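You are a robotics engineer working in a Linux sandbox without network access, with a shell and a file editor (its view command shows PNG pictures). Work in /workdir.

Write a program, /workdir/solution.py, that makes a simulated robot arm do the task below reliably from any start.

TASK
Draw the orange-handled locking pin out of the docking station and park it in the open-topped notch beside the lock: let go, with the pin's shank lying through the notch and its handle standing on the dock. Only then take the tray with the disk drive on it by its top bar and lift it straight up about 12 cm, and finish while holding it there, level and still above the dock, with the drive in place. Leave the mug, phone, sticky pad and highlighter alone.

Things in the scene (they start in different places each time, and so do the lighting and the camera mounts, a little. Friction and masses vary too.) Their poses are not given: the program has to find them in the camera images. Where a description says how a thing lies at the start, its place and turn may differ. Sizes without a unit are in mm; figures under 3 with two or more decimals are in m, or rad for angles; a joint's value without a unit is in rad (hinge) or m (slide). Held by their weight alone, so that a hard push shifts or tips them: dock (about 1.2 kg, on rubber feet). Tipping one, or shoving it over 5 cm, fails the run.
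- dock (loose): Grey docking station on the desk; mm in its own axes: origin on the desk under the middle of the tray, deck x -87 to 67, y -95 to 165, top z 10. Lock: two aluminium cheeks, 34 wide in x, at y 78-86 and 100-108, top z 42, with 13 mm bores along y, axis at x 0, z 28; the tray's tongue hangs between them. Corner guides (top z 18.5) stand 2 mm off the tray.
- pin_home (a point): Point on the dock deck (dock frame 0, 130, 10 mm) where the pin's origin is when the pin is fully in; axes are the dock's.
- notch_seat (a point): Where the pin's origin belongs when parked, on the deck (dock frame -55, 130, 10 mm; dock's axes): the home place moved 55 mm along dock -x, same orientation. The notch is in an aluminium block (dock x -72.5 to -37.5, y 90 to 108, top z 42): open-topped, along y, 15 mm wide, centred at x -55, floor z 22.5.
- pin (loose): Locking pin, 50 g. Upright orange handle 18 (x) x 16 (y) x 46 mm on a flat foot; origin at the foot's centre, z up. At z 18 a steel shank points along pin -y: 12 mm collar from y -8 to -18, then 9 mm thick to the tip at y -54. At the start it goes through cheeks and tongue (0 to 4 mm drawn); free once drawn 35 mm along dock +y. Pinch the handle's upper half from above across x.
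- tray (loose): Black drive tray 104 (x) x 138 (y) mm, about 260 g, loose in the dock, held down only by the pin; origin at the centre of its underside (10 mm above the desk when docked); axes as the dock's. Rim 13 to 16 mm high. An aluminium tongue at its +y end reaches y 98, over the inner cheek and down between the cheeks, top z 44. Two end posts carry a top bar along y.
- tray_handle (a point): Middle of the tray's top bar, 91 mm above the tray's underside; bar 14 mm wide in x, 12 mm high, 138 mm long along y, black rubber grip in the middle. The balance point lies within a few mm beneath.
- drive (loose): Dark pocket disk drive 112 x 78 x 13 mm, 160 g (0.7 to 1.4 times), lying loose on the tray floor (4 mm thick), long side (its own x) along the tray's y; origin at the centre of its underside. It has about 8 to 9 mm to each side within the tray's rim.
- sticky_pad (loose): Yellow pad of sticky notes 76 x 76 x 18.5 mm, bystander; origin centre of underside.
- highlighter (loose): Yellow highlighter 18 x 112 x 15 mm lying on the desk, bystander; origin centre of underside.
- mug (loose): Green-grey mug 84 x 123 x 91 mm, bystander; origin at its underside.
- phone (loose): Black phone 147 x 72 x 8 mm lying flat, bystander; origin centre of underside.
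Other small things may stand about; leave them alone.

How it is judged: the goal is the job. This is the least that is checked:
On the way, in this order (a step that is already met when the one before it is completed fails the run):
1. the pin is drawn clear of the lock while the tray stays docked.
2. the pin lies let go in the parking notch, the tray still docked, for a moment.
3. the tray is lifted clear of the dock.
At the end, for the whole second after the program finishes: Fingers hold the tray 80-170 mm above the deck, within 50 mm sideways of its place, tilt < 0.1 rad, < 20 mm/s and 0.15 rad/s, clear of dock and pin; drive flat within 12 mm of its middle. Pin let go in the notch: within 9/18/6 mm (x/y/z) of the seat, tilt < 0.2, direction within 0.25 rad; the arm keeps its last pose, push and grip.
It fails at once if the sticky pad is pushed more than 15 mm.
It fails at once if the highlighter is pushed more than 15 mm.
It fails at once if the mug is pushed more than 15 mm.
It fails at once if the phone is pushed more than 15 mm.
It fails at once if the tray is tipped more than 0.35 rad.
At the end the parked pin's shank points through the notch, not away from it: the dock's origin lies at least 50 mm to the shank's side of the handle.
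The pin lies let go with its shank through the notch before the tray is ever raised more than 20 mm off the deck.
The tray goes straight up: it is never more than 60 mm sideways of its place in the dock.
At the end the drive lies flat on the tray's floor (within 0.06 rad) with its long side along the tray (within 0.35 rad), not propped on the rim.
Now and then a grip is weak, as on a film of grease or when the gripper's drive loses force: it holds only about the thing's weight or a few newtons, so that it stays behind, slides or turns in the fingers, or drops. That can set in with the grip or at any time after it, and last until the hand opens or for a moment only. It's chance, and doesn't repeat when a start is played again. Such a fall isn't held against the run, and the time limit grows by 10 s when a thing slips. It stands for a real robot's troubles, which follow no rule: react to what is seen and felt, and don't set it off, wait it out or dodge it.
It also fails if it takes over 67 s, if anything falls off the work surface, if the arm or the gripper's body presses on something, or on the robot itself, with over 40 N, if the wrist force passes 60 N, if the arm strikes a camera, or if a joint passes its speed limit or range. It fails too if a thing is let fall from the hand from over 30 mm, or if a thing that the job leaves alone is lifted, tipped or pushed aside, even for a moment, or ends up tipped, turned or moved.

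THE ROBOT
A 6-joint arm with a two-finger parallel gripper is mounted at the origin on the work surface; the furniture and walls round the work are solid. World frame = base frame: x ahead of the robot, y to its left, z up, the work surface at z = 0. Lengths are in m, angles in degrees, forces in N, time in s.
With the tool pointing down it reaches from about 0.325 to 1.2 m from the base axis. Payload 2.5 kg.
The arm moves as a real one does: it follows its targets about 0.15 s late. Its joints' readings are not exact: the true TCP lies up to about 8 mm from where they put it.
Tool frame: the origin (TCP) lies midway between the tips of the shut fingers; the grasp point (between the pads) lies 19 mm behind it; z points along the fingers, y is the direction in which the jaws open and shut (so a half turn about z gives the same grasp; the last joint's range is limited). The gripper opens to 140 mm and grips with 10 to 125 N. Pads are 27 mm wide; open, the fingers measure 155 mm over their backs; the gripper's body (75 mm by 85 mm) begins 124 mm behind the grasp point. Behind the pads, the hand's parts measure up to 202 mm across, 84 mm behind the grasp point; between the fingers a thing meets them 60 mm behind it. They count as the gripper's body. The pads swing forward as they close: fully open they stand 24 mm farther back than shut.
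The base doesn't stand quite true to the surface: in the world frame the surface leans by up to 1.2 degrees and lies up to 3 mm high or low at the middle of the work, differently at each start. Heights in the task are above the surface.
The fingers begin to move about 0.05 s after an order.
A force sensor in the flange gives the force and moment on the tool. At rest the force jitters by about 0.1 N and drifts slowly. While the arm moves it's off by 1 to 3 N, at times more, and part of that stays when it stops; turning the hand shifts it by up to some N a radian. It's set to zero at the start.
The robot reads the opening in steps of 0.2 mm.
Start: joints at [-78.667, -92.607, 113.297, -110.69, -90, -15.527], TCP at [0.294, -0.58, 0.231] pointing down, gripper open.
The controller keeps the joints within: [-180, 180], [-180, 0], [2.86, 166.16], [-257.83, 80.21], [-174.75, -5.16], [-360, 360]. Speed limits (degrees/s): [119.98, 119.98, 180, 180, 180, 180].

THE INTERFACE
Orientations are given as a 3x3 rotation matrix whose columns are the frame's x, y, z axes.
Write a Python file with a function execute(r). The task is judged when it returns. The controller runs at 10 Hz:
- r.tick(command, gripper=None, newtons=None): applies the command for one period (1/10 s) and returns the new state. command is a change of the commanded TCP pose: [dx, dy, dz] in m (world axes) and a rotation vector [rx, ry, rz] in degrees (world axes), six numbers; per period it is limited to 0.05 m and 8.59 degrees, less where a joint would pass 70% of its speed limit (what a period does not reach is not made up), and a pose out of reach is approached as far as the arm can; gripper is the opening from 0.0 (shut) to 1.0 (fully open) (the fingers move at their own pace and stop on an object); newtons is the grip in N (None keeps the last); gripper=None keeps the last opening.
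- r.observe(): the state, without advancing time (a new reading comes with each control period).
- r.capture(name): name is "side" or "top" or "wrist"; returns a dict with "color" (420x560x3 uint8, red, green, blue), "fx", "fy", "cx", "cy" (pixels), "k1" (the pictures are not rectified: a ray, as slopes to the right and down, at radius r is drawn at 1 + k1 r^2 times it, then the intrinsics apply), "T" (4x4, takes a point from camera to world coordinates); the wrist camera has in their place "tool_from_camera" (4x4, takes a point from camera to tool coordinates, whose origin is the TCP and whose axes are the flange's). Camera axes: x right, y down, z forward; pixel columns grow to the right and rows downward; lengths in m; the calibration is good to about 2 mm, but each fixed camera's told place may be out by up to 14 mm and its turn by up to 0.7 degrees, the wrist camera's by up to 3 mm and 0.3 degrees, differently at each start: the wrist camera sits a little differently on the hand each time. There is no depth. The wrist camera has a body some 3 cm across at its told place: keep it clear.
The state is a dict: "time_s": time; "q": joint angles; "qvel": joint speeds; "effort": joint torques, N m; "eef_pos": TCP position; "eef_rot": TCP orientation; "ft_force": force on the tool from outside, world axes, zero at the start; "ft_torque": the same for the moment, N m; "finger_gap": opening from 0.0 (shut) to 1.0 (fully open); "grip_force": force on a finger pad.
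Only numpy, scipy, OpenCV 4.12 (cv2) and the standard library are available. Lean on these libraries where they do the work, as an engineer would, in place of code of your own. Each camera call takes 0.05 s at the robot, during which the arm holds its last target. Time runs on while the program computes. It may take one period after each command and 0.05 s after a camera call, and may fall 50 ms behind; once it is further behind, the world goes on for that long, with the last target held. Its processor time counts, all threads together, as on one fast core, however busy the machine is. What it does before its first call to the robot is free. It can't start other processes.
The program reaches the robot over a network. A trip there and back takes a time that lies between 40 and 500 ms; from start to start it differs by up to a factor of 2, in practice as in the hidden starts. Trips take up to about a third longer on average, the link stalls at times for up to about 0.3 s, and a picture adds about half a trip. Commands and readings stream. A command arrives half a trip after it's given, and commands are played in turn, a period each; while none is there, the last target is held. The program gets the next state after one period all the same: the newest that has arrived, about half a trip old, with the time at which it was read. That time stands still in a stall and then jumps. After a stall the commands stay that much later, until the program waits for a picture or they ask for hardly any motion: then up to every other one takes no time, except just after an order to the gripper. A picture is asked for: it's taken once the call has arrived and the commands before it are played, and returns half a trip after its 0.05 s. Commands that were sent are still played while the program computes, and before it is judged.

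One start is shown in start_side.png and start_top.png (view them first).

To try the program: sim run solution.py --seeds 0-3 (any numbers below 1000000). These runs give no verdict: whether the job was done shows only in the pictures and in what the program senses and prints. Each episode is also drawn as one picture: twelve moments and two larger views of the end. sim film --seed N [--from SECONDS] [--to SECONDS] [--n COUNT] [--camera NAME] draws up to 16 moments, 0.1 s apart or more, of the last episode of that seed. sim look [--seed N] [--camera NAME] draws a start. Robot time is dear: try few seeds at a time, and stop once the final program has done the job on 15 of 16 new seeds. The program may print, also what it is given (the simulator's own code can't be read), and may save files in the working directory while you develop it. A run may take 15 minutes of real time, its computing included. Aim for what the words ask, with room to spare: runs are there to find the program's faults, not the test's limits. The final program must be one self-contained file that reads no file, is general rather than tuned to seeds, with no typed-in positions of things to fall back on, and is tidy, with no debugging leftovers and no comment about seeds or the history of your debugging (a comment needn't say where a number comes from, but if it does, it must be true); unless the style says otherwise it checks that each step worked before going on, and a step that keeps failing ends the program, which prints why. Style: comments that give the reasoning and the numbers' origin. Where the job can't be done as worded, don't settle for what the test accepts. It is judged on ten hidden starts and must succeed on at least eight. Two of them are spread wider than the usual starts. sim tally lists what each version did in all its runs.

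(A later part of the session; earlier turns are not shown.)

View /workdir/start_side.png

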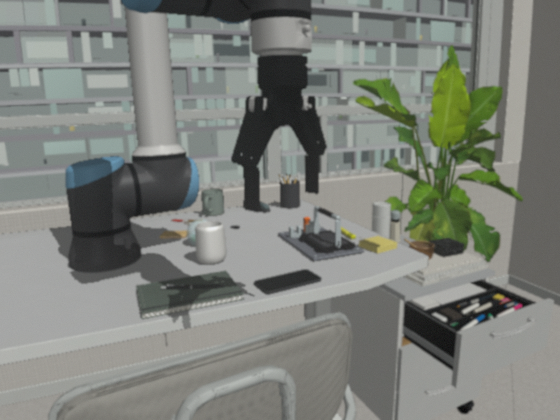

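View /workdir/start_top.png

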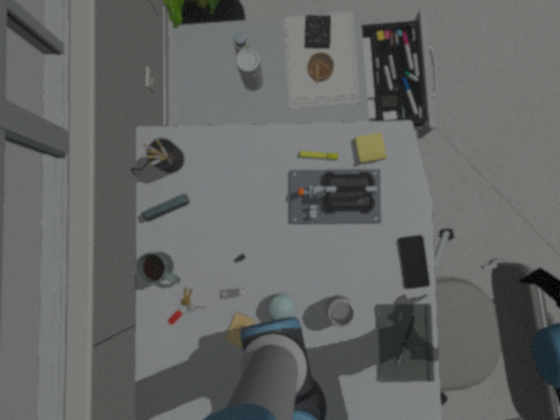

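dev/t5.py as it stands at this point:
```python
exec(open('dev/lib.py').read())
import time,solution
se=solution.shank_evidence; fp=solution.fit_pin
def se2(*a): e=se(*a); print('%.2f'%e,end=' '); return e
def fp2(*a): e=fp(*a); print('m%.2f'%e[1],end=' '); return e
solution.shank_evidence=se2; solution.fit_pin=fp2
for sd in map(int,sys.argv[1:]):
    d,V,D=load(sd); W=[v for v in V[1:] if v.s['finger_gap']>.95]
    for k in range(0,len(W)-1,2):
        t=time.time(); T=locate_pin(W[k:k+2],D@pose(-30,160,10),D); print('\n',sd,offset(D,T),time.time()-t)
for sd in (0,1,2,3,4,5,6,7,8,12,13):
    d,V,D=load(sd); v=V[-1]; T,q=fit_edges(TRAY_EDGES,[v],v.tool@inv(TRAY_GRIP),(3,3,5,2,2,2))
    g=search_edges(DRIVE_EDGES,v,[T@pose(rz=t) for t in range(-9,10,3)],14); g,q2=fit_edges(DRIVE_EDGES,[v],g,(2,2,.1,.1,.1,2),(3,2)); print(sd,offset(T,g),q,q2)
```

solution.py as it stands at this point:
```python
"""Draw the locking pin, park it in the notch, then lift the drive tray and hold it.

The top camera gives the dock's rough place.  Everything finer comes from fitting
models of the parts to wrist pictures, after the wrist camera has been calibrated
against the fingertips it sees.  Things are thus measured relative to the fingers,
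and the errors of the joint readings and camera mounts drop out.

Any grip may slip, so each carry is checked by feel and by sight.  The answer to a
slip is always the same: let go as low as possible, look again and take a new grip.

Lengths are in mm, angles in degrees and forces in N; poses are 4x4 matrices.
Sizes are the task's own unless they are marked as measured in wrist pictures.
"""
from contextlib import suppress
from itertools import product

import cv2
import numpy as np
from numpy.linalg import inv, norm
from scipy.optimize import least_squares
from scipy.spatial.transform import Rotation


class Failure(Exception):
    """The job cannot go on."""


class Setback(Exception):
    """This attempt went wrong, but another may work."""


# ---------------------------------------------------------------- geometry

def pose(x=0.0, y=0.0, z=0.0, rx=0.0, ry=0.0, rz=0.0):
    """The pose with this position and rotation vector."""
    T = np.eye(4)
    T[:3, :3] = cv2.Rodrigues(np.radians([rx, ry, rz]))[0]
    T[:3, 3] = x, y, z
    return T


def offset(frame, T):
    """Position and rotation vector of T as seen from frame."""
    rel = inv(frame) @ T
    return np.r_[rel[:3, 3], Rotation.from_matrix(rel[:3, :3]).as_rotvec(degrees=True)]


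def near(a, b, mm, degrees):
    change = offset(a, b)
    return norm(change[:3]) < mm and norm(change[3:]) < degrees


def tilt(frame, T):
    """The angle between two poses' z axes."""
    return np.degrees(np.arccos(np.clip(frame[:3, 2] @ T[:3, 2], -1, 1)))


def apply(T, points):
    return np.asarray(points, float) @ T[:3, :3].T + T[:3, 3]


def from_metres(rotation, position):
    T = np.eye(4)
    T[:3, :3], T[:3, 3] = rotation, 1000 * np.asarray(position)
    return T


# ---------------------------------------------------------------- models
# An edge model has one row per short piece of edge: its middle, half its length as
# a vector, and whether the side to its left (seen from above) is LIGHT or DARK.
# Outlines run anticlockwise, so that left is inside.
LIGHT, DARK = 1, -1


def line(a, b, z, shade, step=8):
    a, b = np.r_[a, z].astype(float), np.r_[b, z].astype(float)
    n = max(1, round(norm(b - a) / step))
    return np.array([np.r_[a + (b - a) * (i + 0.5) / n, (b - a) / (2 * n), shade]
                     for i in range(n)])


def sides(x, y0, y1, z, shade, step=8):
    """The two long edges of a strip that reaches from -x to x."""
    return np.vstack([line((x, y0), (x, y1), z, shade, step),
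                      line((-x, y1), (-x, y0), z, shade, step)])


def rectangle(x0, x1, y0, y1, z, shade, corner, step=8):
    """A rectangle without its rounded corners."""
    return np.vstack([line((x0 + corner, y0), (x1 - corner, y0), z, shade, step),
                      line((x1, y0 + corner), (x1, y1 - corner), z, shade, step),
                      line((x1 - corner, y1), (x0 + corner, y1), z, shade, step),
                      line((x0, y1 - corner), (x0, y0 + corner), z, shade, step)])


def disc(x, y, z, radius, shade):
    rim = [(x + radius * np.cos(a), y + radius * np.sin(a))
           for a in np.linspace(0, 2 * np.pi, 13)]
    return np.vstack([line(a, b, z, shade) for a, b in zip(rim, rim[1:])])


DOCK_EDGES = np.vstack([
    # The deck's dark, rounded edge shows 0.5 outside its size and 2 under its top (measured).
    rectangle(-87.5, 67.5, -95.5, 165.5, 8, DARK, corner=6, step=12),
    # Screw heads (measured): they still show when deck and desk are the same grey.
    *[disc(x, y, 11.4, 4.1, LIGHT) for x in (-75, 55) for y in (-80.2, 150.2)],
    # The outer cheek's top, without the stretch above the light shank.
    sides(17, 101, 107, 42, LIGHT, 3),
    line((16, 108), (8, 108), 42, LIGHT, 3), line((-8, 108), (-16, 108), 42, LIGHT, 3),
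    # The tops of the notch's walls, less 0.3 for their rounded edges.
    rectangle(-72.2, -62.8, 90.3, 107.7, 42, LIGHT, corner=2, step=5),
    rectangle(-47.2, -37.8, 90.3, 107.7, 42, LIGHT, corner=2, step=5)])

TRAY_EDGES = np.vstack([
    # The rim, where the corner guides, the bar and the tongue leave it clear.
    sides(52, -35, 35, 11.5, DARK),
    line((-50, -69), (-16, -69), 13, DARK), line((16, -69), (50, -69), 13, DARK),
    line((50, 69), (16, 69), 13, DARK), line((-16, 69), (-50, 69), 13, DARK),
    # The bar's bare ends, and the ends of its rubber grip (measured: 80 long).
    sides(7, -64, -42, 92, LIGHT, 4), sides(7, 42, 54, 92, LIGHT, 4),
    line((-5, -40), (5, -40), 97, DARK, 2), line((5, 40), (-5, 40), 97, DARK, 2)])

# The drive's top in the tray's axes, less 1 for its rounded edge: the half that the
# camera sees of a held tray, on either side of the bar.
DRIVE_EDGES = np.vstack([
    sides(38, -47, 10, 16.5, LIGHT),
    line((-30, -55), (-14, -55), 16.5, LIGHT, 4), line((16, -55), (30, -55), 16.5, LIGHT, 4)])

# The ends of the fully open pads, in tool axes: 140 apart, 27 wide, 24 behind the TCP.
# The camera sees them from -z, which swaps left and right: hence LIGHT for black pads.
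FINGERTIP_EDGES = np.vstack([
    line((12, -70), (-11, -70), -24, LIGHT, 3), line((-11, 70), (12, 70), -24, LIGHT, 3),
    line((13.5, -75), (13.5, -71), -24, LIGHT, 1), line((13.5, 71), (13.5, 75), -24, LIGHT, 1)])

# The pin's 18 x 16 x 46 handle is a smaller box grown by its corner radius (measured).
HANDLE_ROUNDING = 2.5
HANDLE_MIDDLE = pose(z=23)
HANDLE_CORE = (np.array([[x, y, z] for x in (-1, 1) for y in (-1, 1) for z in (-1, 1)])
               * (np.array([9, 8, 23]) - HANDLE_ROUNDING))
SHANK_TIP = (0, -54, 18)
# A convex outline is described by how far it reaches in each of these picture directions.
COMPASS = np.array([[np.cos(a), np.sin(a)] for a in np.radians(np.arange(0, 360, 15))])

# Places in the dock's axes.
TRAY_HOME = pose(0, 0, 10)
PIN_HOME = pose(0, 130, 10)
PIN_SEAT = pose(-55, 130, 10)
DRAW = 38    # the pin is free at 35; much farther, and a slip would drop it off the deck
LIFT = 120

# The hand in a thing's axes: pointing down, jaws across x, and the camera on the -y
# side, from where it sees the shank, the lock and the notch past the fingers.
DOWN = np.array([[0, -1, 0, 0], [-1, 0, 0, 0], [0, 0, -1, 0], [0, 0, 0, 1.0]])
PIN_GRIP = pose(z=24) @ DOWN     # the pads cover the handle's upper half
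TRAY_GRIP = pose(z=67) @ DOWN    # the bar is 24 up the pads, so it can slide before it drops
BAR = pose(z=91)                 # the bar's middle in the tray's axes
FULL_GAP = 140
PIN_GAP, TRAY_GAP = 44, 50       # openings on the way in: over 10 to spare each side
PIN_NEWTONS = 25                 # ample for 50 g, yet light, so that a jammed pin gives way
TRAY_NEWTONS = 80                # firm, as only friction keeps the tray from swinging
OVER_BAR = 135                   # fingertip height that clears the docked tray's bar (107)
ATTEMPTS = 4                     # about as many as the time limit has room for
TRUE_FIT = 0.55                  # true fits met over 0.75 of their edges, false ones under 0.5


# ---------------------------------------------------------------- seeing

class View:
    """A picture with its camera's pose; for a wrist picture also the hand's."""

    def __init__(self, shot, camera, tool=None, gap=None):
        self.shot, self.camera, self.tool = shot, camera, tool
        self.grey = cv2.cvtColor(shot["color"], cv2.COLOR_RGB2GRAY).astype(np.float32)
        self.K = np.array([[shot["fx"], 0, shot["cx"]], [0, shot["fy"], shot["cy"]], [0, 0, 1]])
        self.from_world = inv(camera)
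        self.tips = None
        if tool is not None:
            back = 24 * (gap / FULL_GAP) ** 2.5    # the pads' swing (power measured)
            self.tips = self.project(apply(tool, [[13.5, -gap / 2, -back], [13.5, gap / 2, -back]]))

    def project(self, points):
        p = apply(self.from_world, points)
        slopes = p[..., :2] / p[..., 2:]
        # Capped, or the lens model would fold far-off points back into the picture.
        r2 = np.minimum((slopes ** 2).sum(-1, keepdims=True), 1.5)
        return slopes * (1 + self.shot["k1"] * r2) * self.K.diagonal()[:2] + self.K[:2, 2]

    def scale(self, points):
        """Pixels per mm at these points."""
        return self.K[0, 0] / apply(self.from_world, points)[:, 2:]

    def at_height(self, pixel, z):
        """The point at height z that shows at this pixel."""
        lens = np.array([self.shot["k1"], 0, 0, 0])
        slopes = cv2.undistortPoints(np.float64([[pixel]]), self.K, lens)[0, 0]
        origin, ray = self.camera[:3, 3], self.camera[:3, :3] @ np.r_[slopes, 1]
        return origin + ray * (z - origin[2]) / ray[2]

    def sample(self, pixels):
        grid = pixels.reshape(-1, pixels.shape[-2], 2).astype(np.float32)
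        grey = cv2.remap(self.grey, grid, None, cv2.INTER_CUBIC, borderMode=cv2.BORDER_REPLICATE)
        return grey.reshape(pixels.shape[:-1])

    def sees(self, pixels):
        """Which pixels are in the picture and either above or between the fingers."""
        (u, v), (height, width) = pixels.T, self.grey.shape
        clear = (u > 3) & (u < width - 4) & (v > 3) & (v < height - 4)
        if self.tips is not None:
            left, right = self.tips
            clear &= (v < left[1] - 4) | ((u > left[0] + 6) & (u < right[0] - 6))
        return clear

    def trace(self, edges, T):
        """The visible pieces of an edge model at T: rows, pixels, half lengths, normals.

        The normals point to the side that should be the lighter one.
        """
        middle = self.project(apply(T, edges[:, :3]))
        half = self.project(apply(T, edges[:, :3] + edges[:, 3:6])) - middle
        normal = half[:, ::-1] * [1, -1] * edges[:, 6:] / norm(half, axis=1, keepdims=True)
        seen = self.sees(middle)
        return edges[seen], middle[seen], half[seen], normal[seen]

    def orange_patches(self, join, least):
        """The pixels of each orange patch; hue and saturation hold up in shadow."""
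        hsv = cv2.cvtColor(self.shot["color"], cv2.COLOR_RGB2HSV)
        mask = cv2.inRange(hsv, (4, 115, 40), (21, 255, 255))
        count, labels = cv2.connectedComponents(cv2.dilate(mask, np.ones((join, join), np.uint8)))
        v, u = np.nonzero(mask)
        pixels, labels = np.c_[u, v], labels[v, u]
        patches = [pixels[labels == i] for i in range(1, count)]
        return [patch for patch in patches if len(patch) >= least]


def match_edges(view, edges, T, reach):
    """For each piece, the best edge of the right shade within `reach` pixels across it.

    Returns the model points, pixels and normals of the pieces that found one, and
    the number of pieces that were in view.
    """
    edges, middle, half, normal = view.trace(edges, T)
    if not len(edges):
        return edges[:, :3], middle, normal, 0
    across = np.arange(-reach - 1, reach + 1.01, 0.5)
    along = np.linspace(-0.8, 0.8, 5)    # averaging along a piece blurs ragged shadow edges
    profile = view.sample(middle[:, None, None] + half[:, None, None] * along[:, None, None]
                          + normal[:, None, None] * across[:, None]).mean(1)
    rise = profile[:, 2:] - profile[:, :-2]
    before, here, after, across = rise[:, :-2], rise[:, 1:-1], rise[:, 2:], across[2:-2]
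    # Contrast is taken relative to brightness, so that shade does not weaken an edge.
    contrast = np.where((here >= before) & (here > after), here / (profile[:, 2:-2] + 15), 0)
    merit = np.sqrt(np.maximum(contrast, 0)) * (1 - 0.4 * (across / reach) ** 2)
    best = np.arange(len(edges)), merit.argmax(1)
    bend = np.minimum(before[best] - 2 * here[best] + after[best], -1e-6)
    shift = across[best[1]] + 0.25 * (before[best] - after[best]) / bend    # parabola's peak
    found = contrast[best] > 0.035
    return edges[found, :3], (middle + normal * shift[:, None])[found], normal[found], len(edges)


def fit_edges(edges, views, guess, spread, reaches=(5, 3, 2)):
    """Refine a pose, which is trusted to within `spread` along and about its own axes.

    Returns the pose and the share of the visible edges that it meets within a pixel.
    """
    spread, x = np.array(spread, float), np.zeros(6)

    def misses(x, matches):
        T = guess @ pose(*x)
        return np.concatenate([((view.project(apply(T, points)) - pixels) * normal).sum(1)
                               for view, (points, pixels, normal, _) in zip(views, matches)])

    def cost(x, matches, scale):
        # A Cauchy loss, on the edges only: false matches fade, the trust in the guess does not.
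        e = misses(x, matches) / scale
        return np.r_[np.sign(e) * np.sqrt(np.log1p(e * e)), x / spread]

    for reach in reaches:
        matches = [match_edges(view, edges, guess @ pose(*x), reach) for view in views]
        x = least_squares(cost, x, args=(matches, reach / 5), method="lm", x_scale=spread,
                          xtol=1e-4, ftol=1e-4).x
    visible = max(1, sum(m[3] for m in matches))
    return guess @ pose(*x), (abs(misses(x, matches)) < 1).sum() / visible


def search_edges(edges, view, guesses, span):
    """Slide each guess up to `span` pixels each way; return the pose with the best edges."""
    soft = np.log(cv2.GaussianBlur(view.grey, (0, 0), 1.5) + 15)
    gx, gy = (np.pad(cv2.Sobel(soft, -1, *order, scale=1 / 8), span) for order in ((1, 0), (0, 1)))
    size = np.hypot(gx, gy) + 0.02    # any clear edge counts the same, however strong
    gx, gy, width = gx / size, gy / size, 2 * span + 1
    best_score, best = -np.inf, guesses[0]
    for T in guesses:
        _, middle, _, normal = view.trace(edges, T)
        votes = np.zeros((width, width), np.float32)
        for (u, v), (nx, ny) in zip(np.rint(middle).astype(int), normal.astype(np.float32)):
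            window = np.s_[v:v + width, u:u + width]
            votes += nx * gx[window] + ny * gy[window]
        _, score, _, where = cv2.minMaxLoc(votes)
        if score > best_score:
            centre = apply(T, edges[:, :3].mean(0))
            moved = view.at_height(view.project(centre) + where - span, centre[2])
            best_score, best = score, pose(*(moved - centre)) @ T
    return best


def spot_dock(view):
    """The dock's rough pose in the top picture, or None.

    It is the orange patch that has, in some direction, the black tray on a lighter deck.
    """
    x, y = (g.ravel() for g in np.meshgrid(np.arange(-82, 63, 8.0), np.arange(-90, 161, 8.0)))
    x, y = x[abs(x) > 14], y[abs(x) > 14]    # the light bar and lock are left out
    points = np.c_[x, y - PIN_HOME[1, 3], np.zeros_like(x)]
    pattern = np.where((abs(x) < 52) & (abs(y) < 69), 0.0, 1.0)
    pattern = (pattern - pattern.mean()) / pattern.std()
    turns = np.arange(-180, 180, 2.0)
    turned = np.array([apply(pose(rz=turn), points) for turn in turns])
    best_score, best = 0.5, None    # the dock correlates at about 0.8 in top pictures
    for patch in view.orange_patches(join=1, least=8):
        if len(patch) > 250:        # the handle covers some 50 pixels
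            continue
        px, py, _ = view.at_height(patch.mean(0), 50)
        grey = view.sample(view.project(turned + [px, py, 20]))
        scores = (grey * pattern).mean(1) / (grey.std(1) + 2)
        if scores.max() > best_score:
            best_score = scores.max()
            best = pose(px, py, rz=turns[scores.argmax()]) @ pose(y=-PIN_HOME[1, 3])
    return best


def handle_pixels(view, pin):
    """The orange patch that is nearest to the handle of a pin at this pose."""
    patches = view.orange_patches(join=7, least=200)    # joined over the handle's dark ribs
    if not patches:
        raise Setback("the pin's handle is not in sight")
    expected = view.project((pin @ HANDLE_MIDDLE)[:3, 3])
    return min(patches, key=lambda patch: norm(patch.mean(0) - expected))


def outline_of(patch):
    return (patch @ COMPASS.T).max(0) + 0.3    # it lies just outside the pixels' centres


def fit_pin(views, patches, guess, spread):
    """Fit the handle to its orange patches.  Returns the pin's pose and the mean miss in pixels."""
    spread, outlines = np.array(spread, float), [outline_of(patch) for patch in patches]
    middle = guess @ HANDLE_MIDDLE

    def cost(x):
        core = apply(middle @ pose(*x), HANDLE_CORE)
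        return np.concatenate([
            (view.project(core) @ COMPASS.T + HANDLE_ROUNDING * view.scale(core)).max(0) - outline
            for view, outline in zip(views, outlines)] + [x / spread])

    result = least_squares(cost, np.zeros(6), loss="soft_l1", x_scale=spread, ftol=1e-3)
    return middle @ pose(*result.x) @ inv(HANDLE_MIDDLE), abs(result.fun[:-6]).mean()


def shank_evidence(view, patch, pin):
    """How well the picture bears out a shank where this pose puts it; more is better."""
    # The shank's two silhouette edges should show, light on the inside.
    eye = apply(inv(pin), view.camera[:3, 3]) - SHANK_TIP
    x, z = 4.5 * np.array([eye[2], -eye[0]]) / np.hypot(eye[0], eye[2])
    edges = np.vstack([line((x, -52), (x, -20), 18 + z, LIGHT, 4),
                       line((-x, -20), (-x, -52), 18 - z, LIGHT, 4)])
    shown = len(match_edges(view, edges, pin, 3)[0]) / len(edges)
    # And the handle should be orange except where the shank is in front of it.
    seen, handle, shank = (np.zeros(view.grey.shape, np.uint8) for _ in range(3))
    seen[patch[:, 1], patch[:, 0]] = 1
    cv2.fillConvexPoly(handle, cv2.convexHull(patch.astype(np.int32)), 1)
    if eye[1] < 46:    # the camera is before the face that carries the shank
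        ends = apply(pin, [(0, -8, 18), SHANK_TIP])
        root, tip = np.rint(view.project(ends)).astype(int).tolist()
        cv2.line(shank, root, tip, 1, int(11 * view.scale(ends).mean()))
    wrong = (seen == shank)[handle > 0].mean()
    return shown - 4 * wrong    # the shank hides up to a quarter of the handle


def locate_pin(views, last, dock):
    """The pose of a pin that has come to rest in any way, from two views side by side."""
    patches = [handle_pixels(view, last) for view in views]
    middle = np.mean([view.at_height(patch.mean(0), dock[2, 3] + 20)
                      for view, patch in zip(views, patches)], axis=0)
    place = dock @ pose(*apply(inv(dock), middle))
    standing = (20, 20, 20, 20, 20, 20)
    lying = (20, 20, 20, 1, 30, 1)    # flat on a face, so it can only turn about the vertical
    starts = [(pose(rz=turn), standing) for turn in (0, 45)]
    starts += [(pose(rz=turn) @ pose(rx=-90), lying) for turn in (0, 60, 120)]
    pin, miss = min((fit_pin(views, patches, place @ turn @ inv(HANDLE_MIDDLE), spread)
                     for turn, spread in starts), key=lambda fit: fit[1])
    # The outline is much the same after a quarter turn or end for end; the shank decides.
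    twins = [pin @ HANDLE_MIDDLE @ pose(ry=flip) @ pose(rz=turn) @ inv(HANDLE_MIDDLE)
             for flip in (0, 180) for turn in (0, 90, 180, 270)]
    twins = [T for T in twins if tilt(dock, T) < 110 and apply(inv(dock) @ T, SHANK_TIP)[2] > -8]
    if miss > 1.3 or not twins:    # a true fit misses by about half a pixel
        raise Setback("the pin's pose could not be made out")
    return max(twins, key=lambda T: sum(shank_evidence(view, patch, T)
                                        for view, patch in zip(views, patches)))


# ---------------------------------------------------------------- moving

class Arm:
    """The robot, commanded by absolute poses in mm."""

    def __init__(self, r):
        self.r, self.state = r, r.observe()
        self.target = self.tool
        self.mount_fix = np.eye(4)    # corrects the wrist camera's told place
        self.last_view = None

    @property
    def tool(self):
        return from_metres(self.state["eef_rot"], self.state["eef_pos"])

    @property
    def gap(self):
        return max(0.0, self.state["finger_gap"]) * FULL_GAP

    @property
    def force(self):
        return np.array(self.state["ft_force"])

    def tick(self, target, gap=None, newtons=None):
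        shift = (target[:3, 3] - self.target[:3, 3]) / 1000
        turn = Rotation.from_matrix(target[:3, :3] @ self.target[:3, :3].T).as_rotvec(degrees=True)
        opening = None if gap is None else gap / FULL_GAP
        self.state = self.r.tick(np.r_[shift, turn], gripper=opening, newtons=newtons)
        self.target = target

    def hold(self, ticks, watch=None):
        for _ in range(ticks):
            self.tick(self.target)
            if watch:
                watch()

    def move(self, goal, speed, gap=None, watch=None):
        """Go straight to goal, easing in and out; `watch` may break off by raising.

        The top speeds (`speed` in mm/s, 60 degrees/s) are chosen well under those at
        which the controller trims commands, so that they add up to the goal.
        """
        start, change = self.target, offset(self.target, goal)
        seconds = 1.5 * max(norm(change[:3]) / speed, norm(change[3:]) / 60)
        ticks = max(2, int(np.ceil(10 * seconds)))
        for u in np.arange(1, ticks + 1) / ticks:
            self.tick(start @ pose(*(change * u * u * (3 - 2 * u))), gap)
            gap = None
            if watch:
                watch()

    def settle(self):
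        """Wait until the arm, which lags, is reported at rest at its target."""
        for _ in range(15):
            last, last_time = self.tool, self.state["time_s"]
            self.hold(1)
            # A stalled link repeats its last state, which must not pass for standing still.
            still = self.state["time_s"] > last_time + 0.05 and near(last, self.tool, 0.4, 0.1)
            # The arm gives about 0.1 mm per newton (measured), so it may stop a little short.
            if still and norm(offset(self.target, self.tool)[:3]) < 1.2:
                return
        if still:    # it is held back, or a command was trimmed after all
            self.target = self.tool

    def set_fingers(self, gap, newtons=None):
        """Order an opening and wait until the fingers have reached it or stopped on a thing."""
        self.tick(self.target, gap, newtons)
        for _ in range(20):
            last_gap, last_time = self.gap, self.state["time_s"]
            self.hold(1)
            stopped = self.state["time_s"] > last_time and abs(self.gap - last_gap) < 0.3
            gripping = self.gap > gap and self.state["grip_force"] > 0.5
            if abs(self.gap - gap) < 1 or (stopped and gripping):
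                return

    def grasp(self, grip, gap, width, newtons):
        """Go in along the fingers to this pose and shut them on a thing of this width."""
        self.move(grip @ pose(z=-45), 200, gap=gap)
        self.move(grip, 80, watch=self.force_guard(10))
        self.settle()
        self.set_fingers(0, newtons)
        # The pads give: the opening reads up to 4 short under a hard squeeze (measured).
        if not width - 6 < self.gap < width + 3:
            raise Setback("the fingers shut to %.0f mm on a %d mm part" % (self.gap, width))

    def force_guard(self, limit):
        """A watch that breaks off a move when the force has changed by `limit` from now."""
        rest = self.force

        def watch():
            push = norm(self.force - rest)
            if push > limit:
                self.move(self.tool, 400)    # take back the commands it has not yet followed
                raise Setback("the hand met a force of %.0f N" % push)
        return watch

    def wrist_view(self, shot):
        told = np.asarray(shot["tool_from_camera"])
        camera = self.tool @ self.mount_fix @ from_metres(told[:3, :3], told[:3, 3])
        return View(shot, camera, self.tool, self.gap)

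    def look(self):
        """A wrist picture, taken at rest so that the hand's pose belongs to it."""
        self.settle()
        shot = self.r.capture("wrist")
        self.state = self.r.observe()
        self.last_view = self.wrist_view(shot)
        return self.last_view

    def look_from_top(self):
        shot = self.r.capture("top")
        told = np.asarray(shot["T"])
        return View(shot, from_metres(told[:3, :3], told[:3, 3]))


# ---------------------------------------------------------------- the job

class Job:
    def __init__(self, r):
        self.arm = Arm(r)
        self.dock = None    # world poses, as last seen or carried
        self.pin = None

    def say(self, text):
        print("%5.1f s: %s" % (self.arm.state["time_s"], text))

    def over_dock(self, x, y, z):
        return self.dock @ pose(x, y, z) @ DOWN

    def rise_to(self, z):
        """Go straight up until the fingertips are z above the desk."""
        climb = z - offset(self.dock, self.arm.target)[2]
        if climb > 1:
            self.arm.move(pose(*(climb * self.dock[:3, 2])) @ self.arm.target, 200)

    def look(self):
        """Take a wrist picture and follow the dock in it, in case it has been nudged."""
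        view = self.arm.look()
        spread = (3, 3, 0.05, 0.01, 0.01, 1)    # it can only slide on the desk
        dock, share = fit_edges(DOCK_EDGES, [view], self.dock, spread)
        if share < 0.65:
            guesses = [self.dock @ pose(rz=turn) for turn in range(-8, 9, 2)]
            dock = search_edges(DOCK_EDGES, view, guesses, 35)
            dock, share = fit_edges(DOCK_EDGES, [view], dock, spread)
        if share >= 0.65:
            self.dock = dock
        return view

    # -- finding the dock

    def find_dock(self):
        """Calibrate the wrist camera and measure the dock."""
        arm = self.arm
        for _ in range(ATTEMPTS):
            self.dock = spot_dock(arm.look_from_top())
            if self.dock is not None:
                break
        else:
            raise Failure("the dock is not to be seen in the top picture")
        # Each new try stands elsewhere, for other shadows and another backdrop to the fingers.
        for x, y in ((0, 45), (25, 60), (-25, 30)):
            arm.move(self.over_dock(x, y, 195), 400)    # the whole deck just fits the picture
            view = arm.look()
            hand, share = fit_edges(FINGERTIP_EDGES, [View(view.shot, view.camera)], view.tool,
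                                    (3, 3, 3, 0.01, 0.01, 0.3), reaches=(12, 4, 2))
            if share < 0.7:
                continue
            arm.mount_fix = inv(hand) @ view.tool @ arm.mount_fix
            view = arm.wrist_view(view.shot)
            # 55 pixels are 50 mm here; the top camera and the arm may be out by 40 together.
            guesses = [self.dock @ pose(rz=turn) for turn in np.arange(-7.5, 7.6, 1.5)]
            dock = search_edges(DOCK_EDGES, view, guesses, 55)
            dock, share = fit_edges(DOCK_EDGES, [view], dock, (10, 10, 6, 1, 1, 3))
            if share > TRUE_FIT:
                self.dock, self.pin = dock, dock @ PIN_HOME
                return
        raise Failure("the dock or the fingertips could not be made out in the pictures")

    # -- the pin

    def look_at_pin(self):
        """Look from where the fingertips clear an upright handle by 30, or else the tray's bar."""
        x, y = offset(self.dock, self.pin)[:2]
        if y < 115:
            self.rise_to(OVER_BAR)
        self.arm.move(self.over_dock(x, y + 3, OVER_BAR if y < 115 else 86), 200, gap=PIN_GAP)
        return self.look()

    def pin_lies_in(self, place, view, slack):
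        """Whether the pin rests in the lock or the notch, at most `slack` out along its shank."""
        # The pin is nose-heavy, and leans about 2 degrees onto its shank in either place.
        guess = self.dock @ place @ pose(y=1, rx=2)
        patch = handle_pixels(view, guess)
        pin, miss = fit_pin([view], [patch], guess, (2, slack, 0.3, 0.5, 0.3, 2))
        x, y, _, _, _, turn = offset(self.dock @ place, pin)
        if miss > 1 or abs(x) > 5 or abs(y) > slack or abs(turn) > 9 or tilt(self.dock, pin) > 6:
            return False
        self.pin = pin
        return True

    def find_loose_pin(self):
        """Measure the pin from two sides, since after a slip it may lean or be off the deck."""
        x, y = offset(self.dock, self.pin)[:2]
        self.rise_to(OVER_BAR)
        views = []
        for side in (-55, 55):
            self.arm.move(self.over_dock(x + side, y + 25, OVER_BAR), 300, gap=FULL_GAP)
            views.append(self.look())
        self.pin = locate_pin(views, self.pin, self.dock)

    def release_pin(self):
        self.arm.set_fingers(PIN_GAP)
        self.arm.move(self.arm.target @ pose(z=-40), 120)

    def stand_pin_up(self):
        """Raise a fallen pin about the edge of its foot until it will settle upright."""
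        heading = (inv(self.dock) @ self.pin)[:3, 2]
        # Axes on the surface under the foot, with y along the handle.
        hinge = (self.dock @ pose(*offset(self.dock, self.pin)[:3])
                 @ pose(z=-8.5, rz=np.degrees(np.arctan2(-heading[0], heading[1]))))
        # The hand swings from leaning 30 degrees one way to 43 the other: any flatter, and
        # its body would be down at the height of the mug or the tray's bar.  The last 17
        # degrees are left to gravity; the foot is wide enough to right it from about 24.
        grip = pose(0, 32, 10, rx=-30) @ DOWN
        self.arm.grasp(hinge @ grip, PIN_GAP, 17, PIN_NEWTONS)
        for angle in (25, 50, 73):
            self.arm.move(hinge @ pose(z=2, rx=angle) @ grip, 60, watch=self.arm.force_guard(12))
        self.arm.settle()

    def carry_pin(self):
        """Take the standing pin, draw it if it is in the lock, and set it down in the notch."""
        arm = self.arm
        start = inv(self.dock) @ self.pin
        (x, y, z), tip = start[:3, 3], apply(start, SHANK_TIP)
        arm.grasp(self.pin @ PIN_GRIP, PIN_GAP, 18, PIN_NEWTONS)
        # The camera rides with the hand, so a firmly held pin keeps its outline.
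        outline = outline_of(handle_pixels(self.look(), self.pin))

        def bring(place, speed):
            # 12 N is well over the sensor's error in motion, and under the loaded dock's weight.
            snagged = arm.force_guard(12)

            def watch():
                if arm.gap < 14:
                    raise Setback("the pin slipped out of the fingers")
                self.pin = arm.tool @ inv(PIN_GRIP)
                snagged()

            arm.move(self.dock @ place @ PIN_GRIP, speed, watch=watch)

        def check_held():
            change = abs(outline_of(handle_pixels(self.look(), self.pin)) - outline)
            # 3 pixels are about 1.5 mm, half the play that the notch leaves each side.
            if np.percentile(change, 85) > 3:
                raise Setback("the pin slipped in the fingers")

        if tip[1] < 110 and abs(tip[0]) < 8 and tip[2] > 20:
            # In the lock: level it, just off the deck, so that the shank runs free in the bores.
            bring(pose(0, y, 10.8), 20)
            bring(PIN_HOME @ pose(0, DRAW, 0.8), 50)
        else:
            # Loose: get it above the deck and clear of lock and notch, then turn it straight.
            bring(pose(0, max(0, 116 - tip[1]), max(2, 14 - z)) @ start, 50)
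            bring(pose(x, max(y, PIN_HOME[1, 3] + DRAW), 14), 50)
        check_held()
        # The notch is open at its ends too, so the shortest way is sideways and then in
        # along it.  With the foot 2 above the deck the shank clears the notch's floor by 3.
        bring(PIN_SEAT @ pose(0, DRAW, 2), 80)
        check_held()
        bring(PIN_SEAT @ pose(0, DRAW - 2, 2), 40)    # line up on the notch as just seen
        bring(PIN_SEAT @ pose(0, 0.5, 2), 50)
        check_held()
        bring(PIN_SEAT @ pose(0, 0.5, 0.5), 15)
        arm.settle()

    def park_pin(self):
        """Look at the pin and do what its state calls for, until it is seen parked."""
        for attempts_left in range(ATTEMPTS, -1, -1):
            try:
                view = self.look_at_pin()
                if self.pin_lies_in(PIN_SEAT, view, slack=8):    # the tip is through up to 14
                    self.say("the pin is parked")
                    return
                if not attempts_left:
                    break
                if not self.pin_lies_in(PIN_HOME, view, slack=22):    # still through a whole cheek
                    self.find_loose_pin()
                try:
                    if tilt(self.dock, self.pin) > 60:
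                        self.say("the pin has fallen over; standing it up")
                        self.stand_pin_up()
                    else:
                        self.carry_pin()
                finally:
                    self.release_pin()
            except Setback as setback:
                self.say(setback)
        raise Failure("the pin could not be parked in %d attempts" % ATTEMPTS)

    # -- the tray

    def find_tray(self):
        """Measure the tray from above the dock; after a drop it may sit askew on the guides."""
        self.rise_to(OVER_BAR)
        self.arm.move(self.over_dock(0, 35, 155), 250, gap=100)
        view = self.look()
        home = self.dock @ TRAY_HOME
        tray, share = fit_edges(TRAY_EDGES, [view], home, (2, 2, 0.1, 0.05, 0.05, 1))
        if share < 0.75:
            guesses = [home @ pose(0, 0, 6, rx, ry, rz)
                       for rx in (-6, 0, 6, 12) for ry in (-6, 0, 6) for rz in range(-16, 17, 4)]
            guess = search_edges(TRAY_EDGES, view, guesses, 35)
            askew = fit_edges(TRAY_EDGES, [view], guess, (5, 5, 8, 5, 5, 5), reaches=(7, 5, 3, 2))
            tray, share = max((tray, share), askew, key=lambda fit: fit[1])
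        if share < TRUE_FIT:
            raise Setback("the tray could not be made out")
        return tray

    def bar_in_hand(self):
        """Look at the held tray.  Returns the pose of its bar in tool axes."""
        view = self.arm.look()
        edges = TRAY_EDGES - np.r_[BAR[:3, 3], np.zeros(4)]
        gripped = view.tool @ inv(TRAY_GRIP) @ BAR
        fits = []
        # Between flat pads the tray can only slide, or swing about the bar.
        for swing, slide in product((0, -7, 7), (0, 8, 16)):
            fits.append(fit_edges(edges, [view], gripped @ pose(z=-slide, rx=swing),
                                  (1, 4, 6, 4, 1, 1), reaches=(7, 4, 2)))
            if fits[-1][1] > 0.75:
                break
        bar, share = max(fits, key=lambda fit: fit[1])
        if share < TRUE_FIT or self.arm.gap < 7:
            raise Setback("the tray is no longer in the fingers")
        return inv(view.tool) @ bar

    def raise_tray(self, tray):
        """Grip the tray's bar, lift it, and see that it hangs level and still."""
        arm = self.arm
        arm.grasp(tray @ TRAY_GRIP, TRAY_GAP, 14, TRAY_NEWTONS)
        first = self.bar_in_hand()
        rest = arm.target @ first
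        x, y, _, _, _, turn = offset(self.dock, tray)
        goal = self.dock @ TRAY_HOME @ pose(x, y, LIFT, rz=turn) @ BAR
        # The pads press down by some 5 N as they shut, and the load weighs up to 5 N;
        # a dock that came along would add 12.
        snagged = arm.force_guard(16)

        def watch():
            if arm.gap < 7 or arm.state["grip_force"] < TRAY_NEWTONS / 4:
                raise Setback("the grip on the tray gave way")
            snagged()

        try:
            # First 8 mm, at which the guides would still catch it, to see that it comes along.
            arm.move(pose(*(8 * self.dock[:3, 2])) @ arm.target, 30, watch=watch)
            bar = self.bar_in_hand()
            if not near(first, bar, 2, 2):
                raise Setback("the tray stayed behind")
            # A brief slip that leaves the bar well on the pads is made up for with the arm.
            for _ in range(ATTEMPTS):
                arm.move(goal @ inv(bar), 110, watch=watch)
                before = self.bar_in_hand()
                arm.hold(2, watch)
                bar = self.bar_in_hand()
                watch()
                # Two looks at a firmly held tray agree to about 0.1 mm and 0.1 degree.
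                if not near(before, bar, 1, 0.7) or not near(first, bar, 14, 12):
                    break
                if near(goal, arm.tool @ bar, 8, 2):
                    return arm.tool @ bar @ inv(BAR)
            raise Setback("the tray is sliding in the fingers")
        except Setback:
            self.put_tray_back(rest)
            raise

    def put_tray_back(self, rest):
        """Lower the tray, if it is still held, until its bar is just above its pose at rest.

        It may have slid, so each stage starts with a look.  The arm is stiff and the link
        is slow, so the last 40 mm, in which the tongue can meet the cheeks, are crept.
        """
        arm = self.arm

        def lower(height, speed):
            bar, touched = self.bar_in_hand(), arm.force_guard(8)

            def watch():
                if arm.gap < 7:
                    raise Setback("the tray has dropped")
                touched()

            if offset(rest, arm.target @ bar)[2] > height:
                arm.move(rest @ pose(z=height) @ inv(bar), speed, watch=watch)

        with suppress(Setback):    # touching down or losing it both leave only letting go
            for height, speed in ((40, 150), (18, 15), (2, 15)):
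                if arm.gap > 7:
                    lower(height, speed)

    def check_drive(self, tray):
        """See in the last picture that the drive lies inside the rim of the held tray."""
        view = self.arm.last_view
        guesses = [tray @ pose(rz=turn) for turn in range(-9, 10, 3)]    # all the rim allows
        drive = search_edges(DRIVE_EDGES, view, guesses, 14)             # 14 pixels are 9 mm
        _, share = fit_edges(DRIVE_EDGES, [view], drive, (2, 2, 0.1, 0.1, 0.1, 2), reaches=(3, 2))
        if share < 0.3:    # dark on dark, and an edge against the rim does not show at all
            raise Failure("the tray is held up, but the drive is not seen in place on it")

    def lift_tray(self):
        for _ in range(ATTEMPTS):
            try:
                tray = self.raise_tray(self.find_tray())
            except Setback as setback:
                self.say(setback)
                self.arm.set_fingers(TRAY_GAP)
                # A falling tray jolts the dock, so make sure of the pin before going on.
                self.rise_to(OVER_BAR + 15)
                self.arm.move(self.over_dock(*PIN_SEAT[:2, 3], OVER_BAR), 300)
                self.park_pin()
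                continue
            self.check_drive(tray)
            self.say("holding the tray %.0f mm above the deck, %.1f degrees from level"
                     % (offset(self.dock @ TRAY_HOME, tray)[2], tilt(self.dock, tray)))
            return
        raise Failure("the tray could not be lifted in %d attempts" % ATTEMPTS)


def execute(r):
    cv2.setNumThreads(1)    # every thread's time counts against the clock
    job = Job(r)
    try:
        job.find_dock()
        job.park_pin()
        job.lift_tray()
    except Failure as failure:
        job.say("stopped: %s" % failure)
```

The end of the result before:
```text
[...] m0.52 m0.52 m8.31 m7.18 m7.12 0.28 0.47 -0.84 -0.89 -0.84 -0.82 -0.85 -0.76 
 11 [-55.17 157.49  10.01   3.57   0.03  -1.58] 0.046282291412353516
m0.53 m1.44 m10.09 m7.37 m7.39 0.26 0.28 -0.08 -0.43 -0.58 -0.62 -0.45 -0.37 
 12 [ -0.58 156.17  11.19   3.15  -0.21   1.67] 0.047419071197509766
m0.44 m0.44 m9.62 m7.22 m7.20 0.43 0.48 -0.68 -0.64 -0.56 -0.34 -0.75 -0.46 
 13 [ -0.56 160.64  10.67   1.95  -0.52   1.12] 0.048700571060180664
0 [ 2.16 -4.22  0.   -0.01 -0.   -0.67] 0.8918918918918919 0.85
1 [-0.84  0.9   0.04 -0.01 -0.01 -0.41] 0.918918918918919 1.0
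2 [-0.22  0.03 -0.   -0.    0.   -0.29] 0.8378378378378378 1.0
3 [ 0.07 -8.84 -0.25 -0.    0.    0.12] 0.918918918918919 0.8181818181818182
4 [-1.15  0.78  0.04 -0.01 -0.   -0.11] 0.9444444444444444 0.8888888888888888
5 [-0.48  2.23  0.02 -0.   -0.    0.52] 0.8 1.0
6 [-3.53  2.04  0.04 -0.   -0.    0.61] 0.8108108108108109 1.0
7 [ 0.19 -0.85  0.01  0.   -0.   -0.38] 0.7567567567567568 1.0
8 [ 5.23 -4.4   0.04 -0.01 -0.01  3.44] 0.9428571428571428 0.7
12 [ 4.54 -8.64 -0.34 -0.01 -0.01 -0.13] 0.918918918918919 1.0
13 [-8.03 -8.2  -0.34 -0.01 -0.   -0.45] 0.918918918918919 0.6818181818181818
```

```bash
cd /workdir; cat > dev/t6.py <<'E'
exec(open('dev/lib.py').read())
R=[]
for sd in map(int,sys.argv[1:]):
    d,V,D=load(sd); W=[v for v in V[1:] if v.s['finger_gap']>.95]
    for v in W[:2]:
        p=handle_pixels(v,D@pose(-30,160,10)); u,w=p.mean(0).astype(int)
        im=v.shot['color'][...,::-1].copy(); m=im.copy(); m[p[:,1],p[:,0]]=(0,255,0)
        print(np.percentile(cv2.cvtColor(im,cv2.COLOR_BGR2HSV)[p[:,1],p[:,0]],[5,50,95],axis=0).T.ravel())
        R.append(np.vstack([cv2.resize(a[w-45:w+45,u-40:u+40],None,fx=6,fy=6,interpolation=0) for a in (im,m)]))
cv2.imwrite('dev/m.png',np.hstack(R))
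for sd in range(14):
    d,V,D=load(sd); v=V[0];p=handle_pixels(v,D@PIN_HOME); print(sd,np.percentile(cv2.cvtColor(v.shot['color'],cv2.COLOR_RGB2HSV)[p[:,1],p[:,0]],[10,50,90],axis=0).T.ravel())
E
python3 dev/t6.py 9 10
```

View /workdir/dev/m.png

```text
[  8.   13.   17.  123.7 171.  184.   86.  148.  154. ]
[  8.   11.   14.  125.  177.  192.   65.5 115.  156. ]
[  9.    13.    13.   148.95 242.   255.    57.95 120.   203.  ]
[ 10.    13.    13.   150.35 241.   255.    62.35 107.   205.  ]
0 [ 11.   13.   14.  178.4 230.  244.   58.4 164.  215. ]
1 [ 10.   12.   13.  174.  222.  232.   60.5 107.5 116. ]
2 [ 11.   13.   15.  198.  223.5 250.   52.1 168.  194. ]
3 [ 10.  13.  15. 189. 227. 246.  73. 220. 250.]
4 [  8.   12.   16.  131.  196.  204.   69.8 182.  185. ]
5 [ 11.   12.   13.  210.  234.  249.   51.4 138.  160. ]
6 [ 11.  14.  18. 213. 237. 255.  49. 163. 167.]
7 [ 11.   13.   14.  195.  237.  251.   48.4 119.  145. ]
8 [ 10.  13.  16. 198. 235. 255.  56. 180. 204.]
9 [  8.   12.   14.  138.6 181.  186.  101.  175.  177. ]
10 [ 11.  13.  13. 188. 238. 249.  61. 113. 122.]
11 [ 11.  13.  13. 201. 239. 250.  54. 156. 212.]
12 [ 11.   13.   14.  186.2 237.  250.   59.4 131.  147. ]
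13 [ 10.  11.  11. 136. 187. 193.  87. 138. 149.]
```

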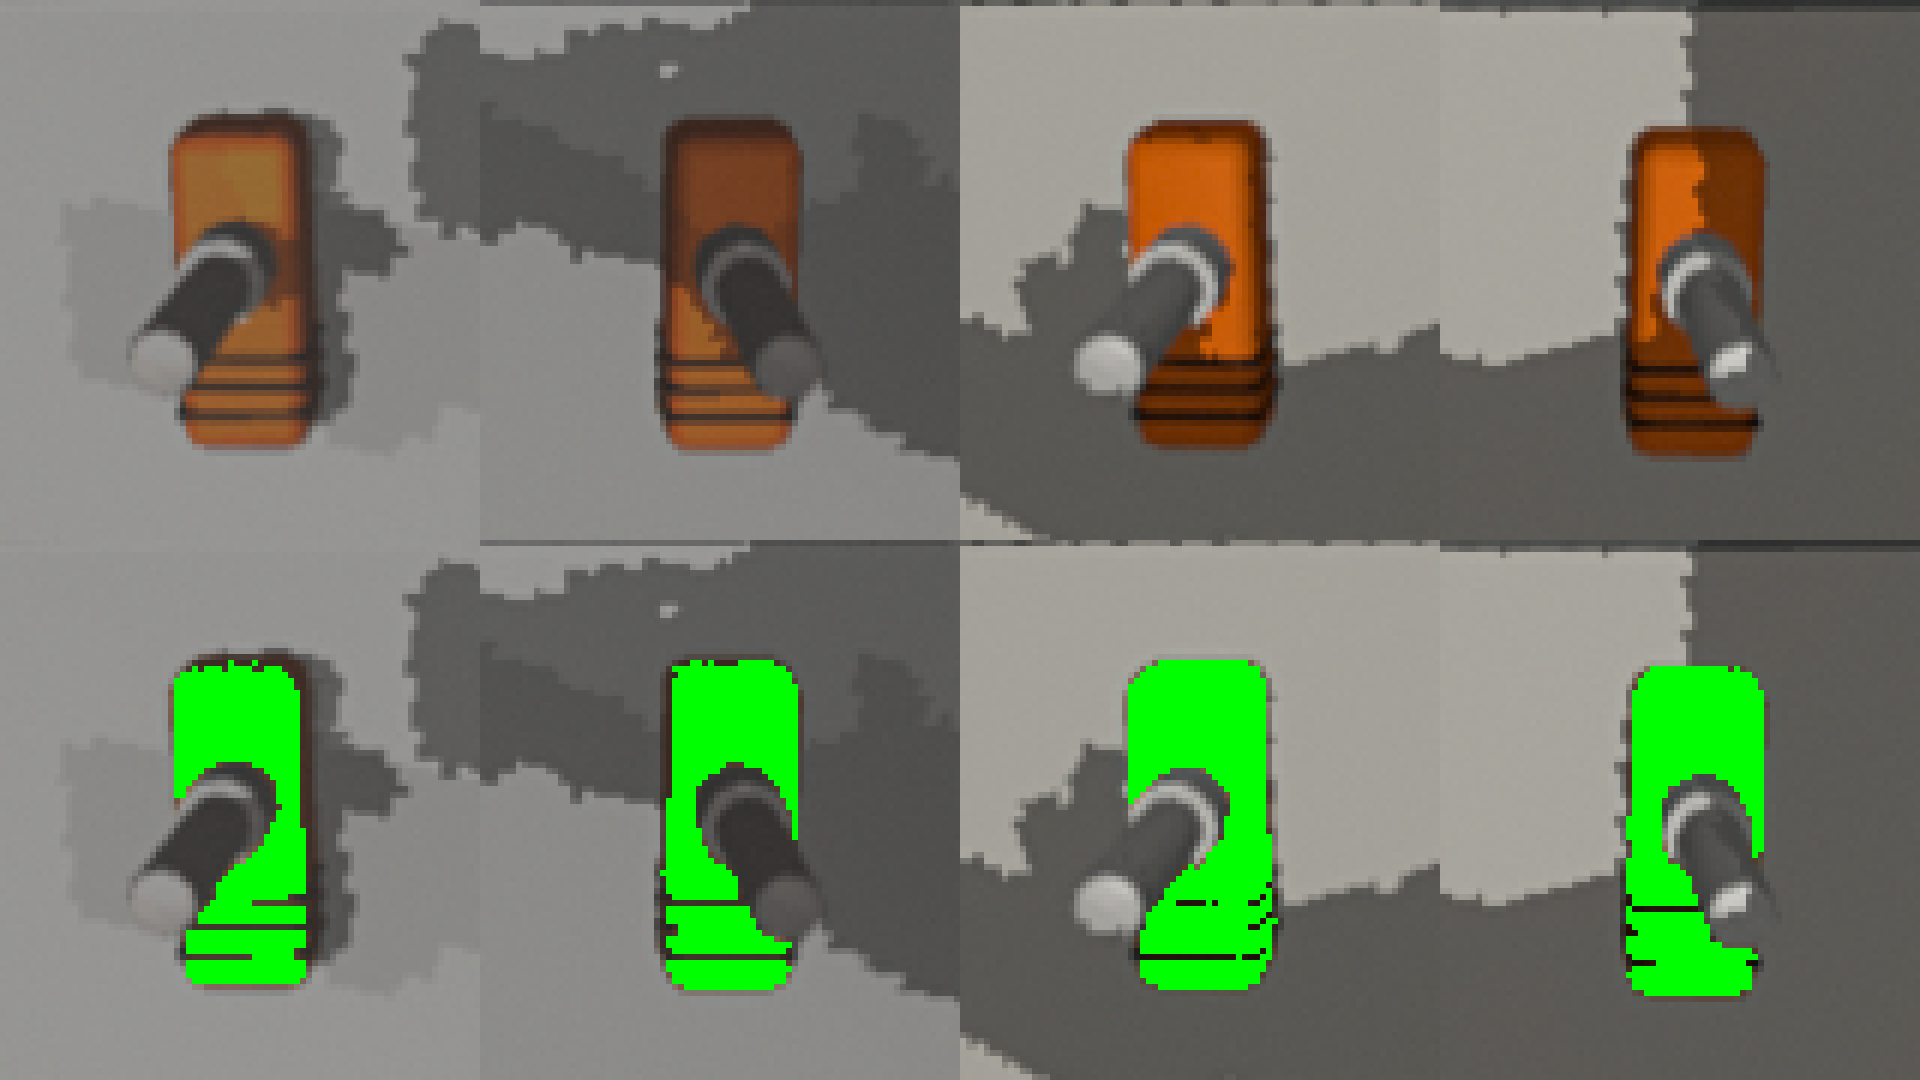

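```bash
cd /workdir; python3 - <<'E'
s=open('solution.py').read()
s=s.replace("(4, 115, 40), (21, 255, 255)","(3, 85, 35), (21, 255, 255)")
i=s.index("    pin, miss = min((fit_pin"); j=s.index("    # The outline is much")
s=s[:i]+'''    fits = [fit_pin(views, patches, place @ turn @ inv(HANDLE_MIDDLE), spread)
            for turn, spread in starts]
    # It cannot rest half tipped over, however well that may fit.
    fits = [fit for fit in fits if not 5 < abs(tilt(dock, fit[0]) - 90) < 55]
    pin, miss = min(fits, key=lambda fit: fit[1], default=(last, np.inf))
'''+s[j:]
open('solution.py','w').write(s)
E
python3 dev/t5.py 8 9 10 11 12 13 | head -12
cat > dev/t7.py <<'E'
exec(open('dev/lib.py').read())
import glob,re
for sd in sorted(int(re.findall(r'\d+',f)[0]) for f in glob.glob('dev/runs/s*.pkl')):
    d,V,D=load(sd); c=d['pics'][0][1]; T=spot_dock(View(c,from_metres(c['T'][:3,:3],c['T'][:3,3])))
    D,_=fit_edges(DOCK_EDGES,V[:1],D,(10,10,6,1,1,3)); D2,q=fit_edges(DOCK_EDGES,V[1:2],D,(3,3,.05,.01,.01,1))
    g=D2@PIN_HOME@pose(y=1,rx=2); P,m=fit_pin(V[1:2],[handle_pixels(V[1],g)],g,(2,22,.3,.5,.3,2))
    print(sd,offset(D,T)[[0,1,5]],offset(D,D2)[[0,1,5]],'%.2f'%q,offset(D2,P),'%.2f'%m)
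E
python3 dev/t7.py
```

```text
m0.37 m0.37 m10.02 m7.24 m7.22 0.52 0.49 -0.48 -0.90 -0.66 -0.73 -0.88 -0.51 
 8 [ -0.19 167.5   13.05  16.08  -0.07   0.68] 0.05129122734069824
m0.90 m0.58 m0.72 m0.72 m0.72 0.43 0.20 -1.11 -1.06 -0.90 -1.23 -1.27 -1.07 -1.33 -1.23 -1.11 -1.41 
 9 [-54.96 183.79   8.22 -90.36  -0.21   0.13] 0.050574302673339844
m0.59 m0.72 m0.45 m0.45 m0.45 -1.09 -0.96 -1.03 -1.21 -0.82 -0.94 0.53 0.55 -0.88 -1.41 -0.95 -1.21 
 10 [-49.69 183.7    9.1  -90.17   0.63  -0.8 ] 0.05178093910217285
m0.48 m0.50 m8.24 m7.11 m7.07 0.35 0.30 -0.72 -1.03 -0.72 -0.69 -0.82 -0.63 
 11 [-54.97 157.13  10.61   3.14  -0.3    1.17] 0.03775358200073242
m0.45 m1.37 m9.97 m7.26 m7.26 0.36 0.31 0.01 -0.42 -0.49 -0.61 -0.91 -0.54 
 12 [ -0.44 155.68  11.93   2.62  -0.46   2.57] 0.03428936004638672
m0.38 m1.43 m9.57 m7.18 m7.15 0.60 0.53 -0.45 -0.61 -0.32 -0.24 -0.72 -0.37 
 13 [ -0.6  160.49  11.13   1.85  -0.55   1.13] 0.035347938537597656
0 [1.81 8.91 0.67] [-1.02  0.57  0.02] 0.93 [  0.16 134.99  10.13   1.99  -0.09   0.04] 0.18
1 [-2.92 24.33  1.88] [0.1  0.46 0.03] 0.98 [ -0.05 131.4   10.02   1.83  -0.09   0.33] 0.18
2 [ 6.91 11.92  1.1 ] [ 0.03  0.79 -0.05] 0.91 [  0.08 133.75  10.08   1.99  -0.24  -0.06] 0.27
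3 [-0.33 -6.47  2.65] [-0.01  0.72  0.02] 0.96 [  0.09 131.36  10.04   1.5   -0.08   0.23] 0.26
4 [-14.04   3.51   1.75] [-0.69  0.66  0.02] 0.95 [ -0.15 133.21  10.06   2.17  -0.1    0.01] 0.22
5 [-5.18  6.39  0.26] [-0.02  0.98  0.06] 0.93 [  0.09 135.24  10.14   1.98  -0.12  -0.32] 0.24
6 [ 0.68 -0.19  2.28] [-0.13  0.5   0.04] 0.98 [  0.03 131.56  10.01   2.04  -0.1    0.08] 0.20
7 [1.68 3.93 1.31] [ 0.39  0.3  -0.01] 0.89 [  0.02 133.6   10.1    1.84  -0.09   0.36] 0.19
8 [1.92 0.5  1.39] [ 0.23  0.92 -0.01] 1.00 [  0.   134.9   10.14   1.88  -0.08   0.07] 0.17
9 [15.25  9.71  1.76] [0.32 1.06 0.13] 1.00 [  0.04 133.03  10.05   2.15  -0.07  -0.13] 0.25
10 [-6.46 14.09  0.58] [-0.26  0.94  0.04] 0.98 [  0.25 134.99  10.15   1.88  -0.03   0.03] 0.15
11 [-17.37  -1.26   2.03] [0.3  0.9  0.01] 0.86 [ -0.08 133.59  10.09   1.91  -0.06  -0.02] 0.12
12 [-6.13 15.86  1.18] [-0.74  0.74 -0.03] 1.00 [ -0.16 134.64  10.12   2.06  -0.06   0.15] 0.15
13 [ 9.46 18.62  1.41] [-0.35  0.86  0.05] 0.96 [  0.19 134.89  10.15   1.84  -0.06  -0.27] 0.17
```

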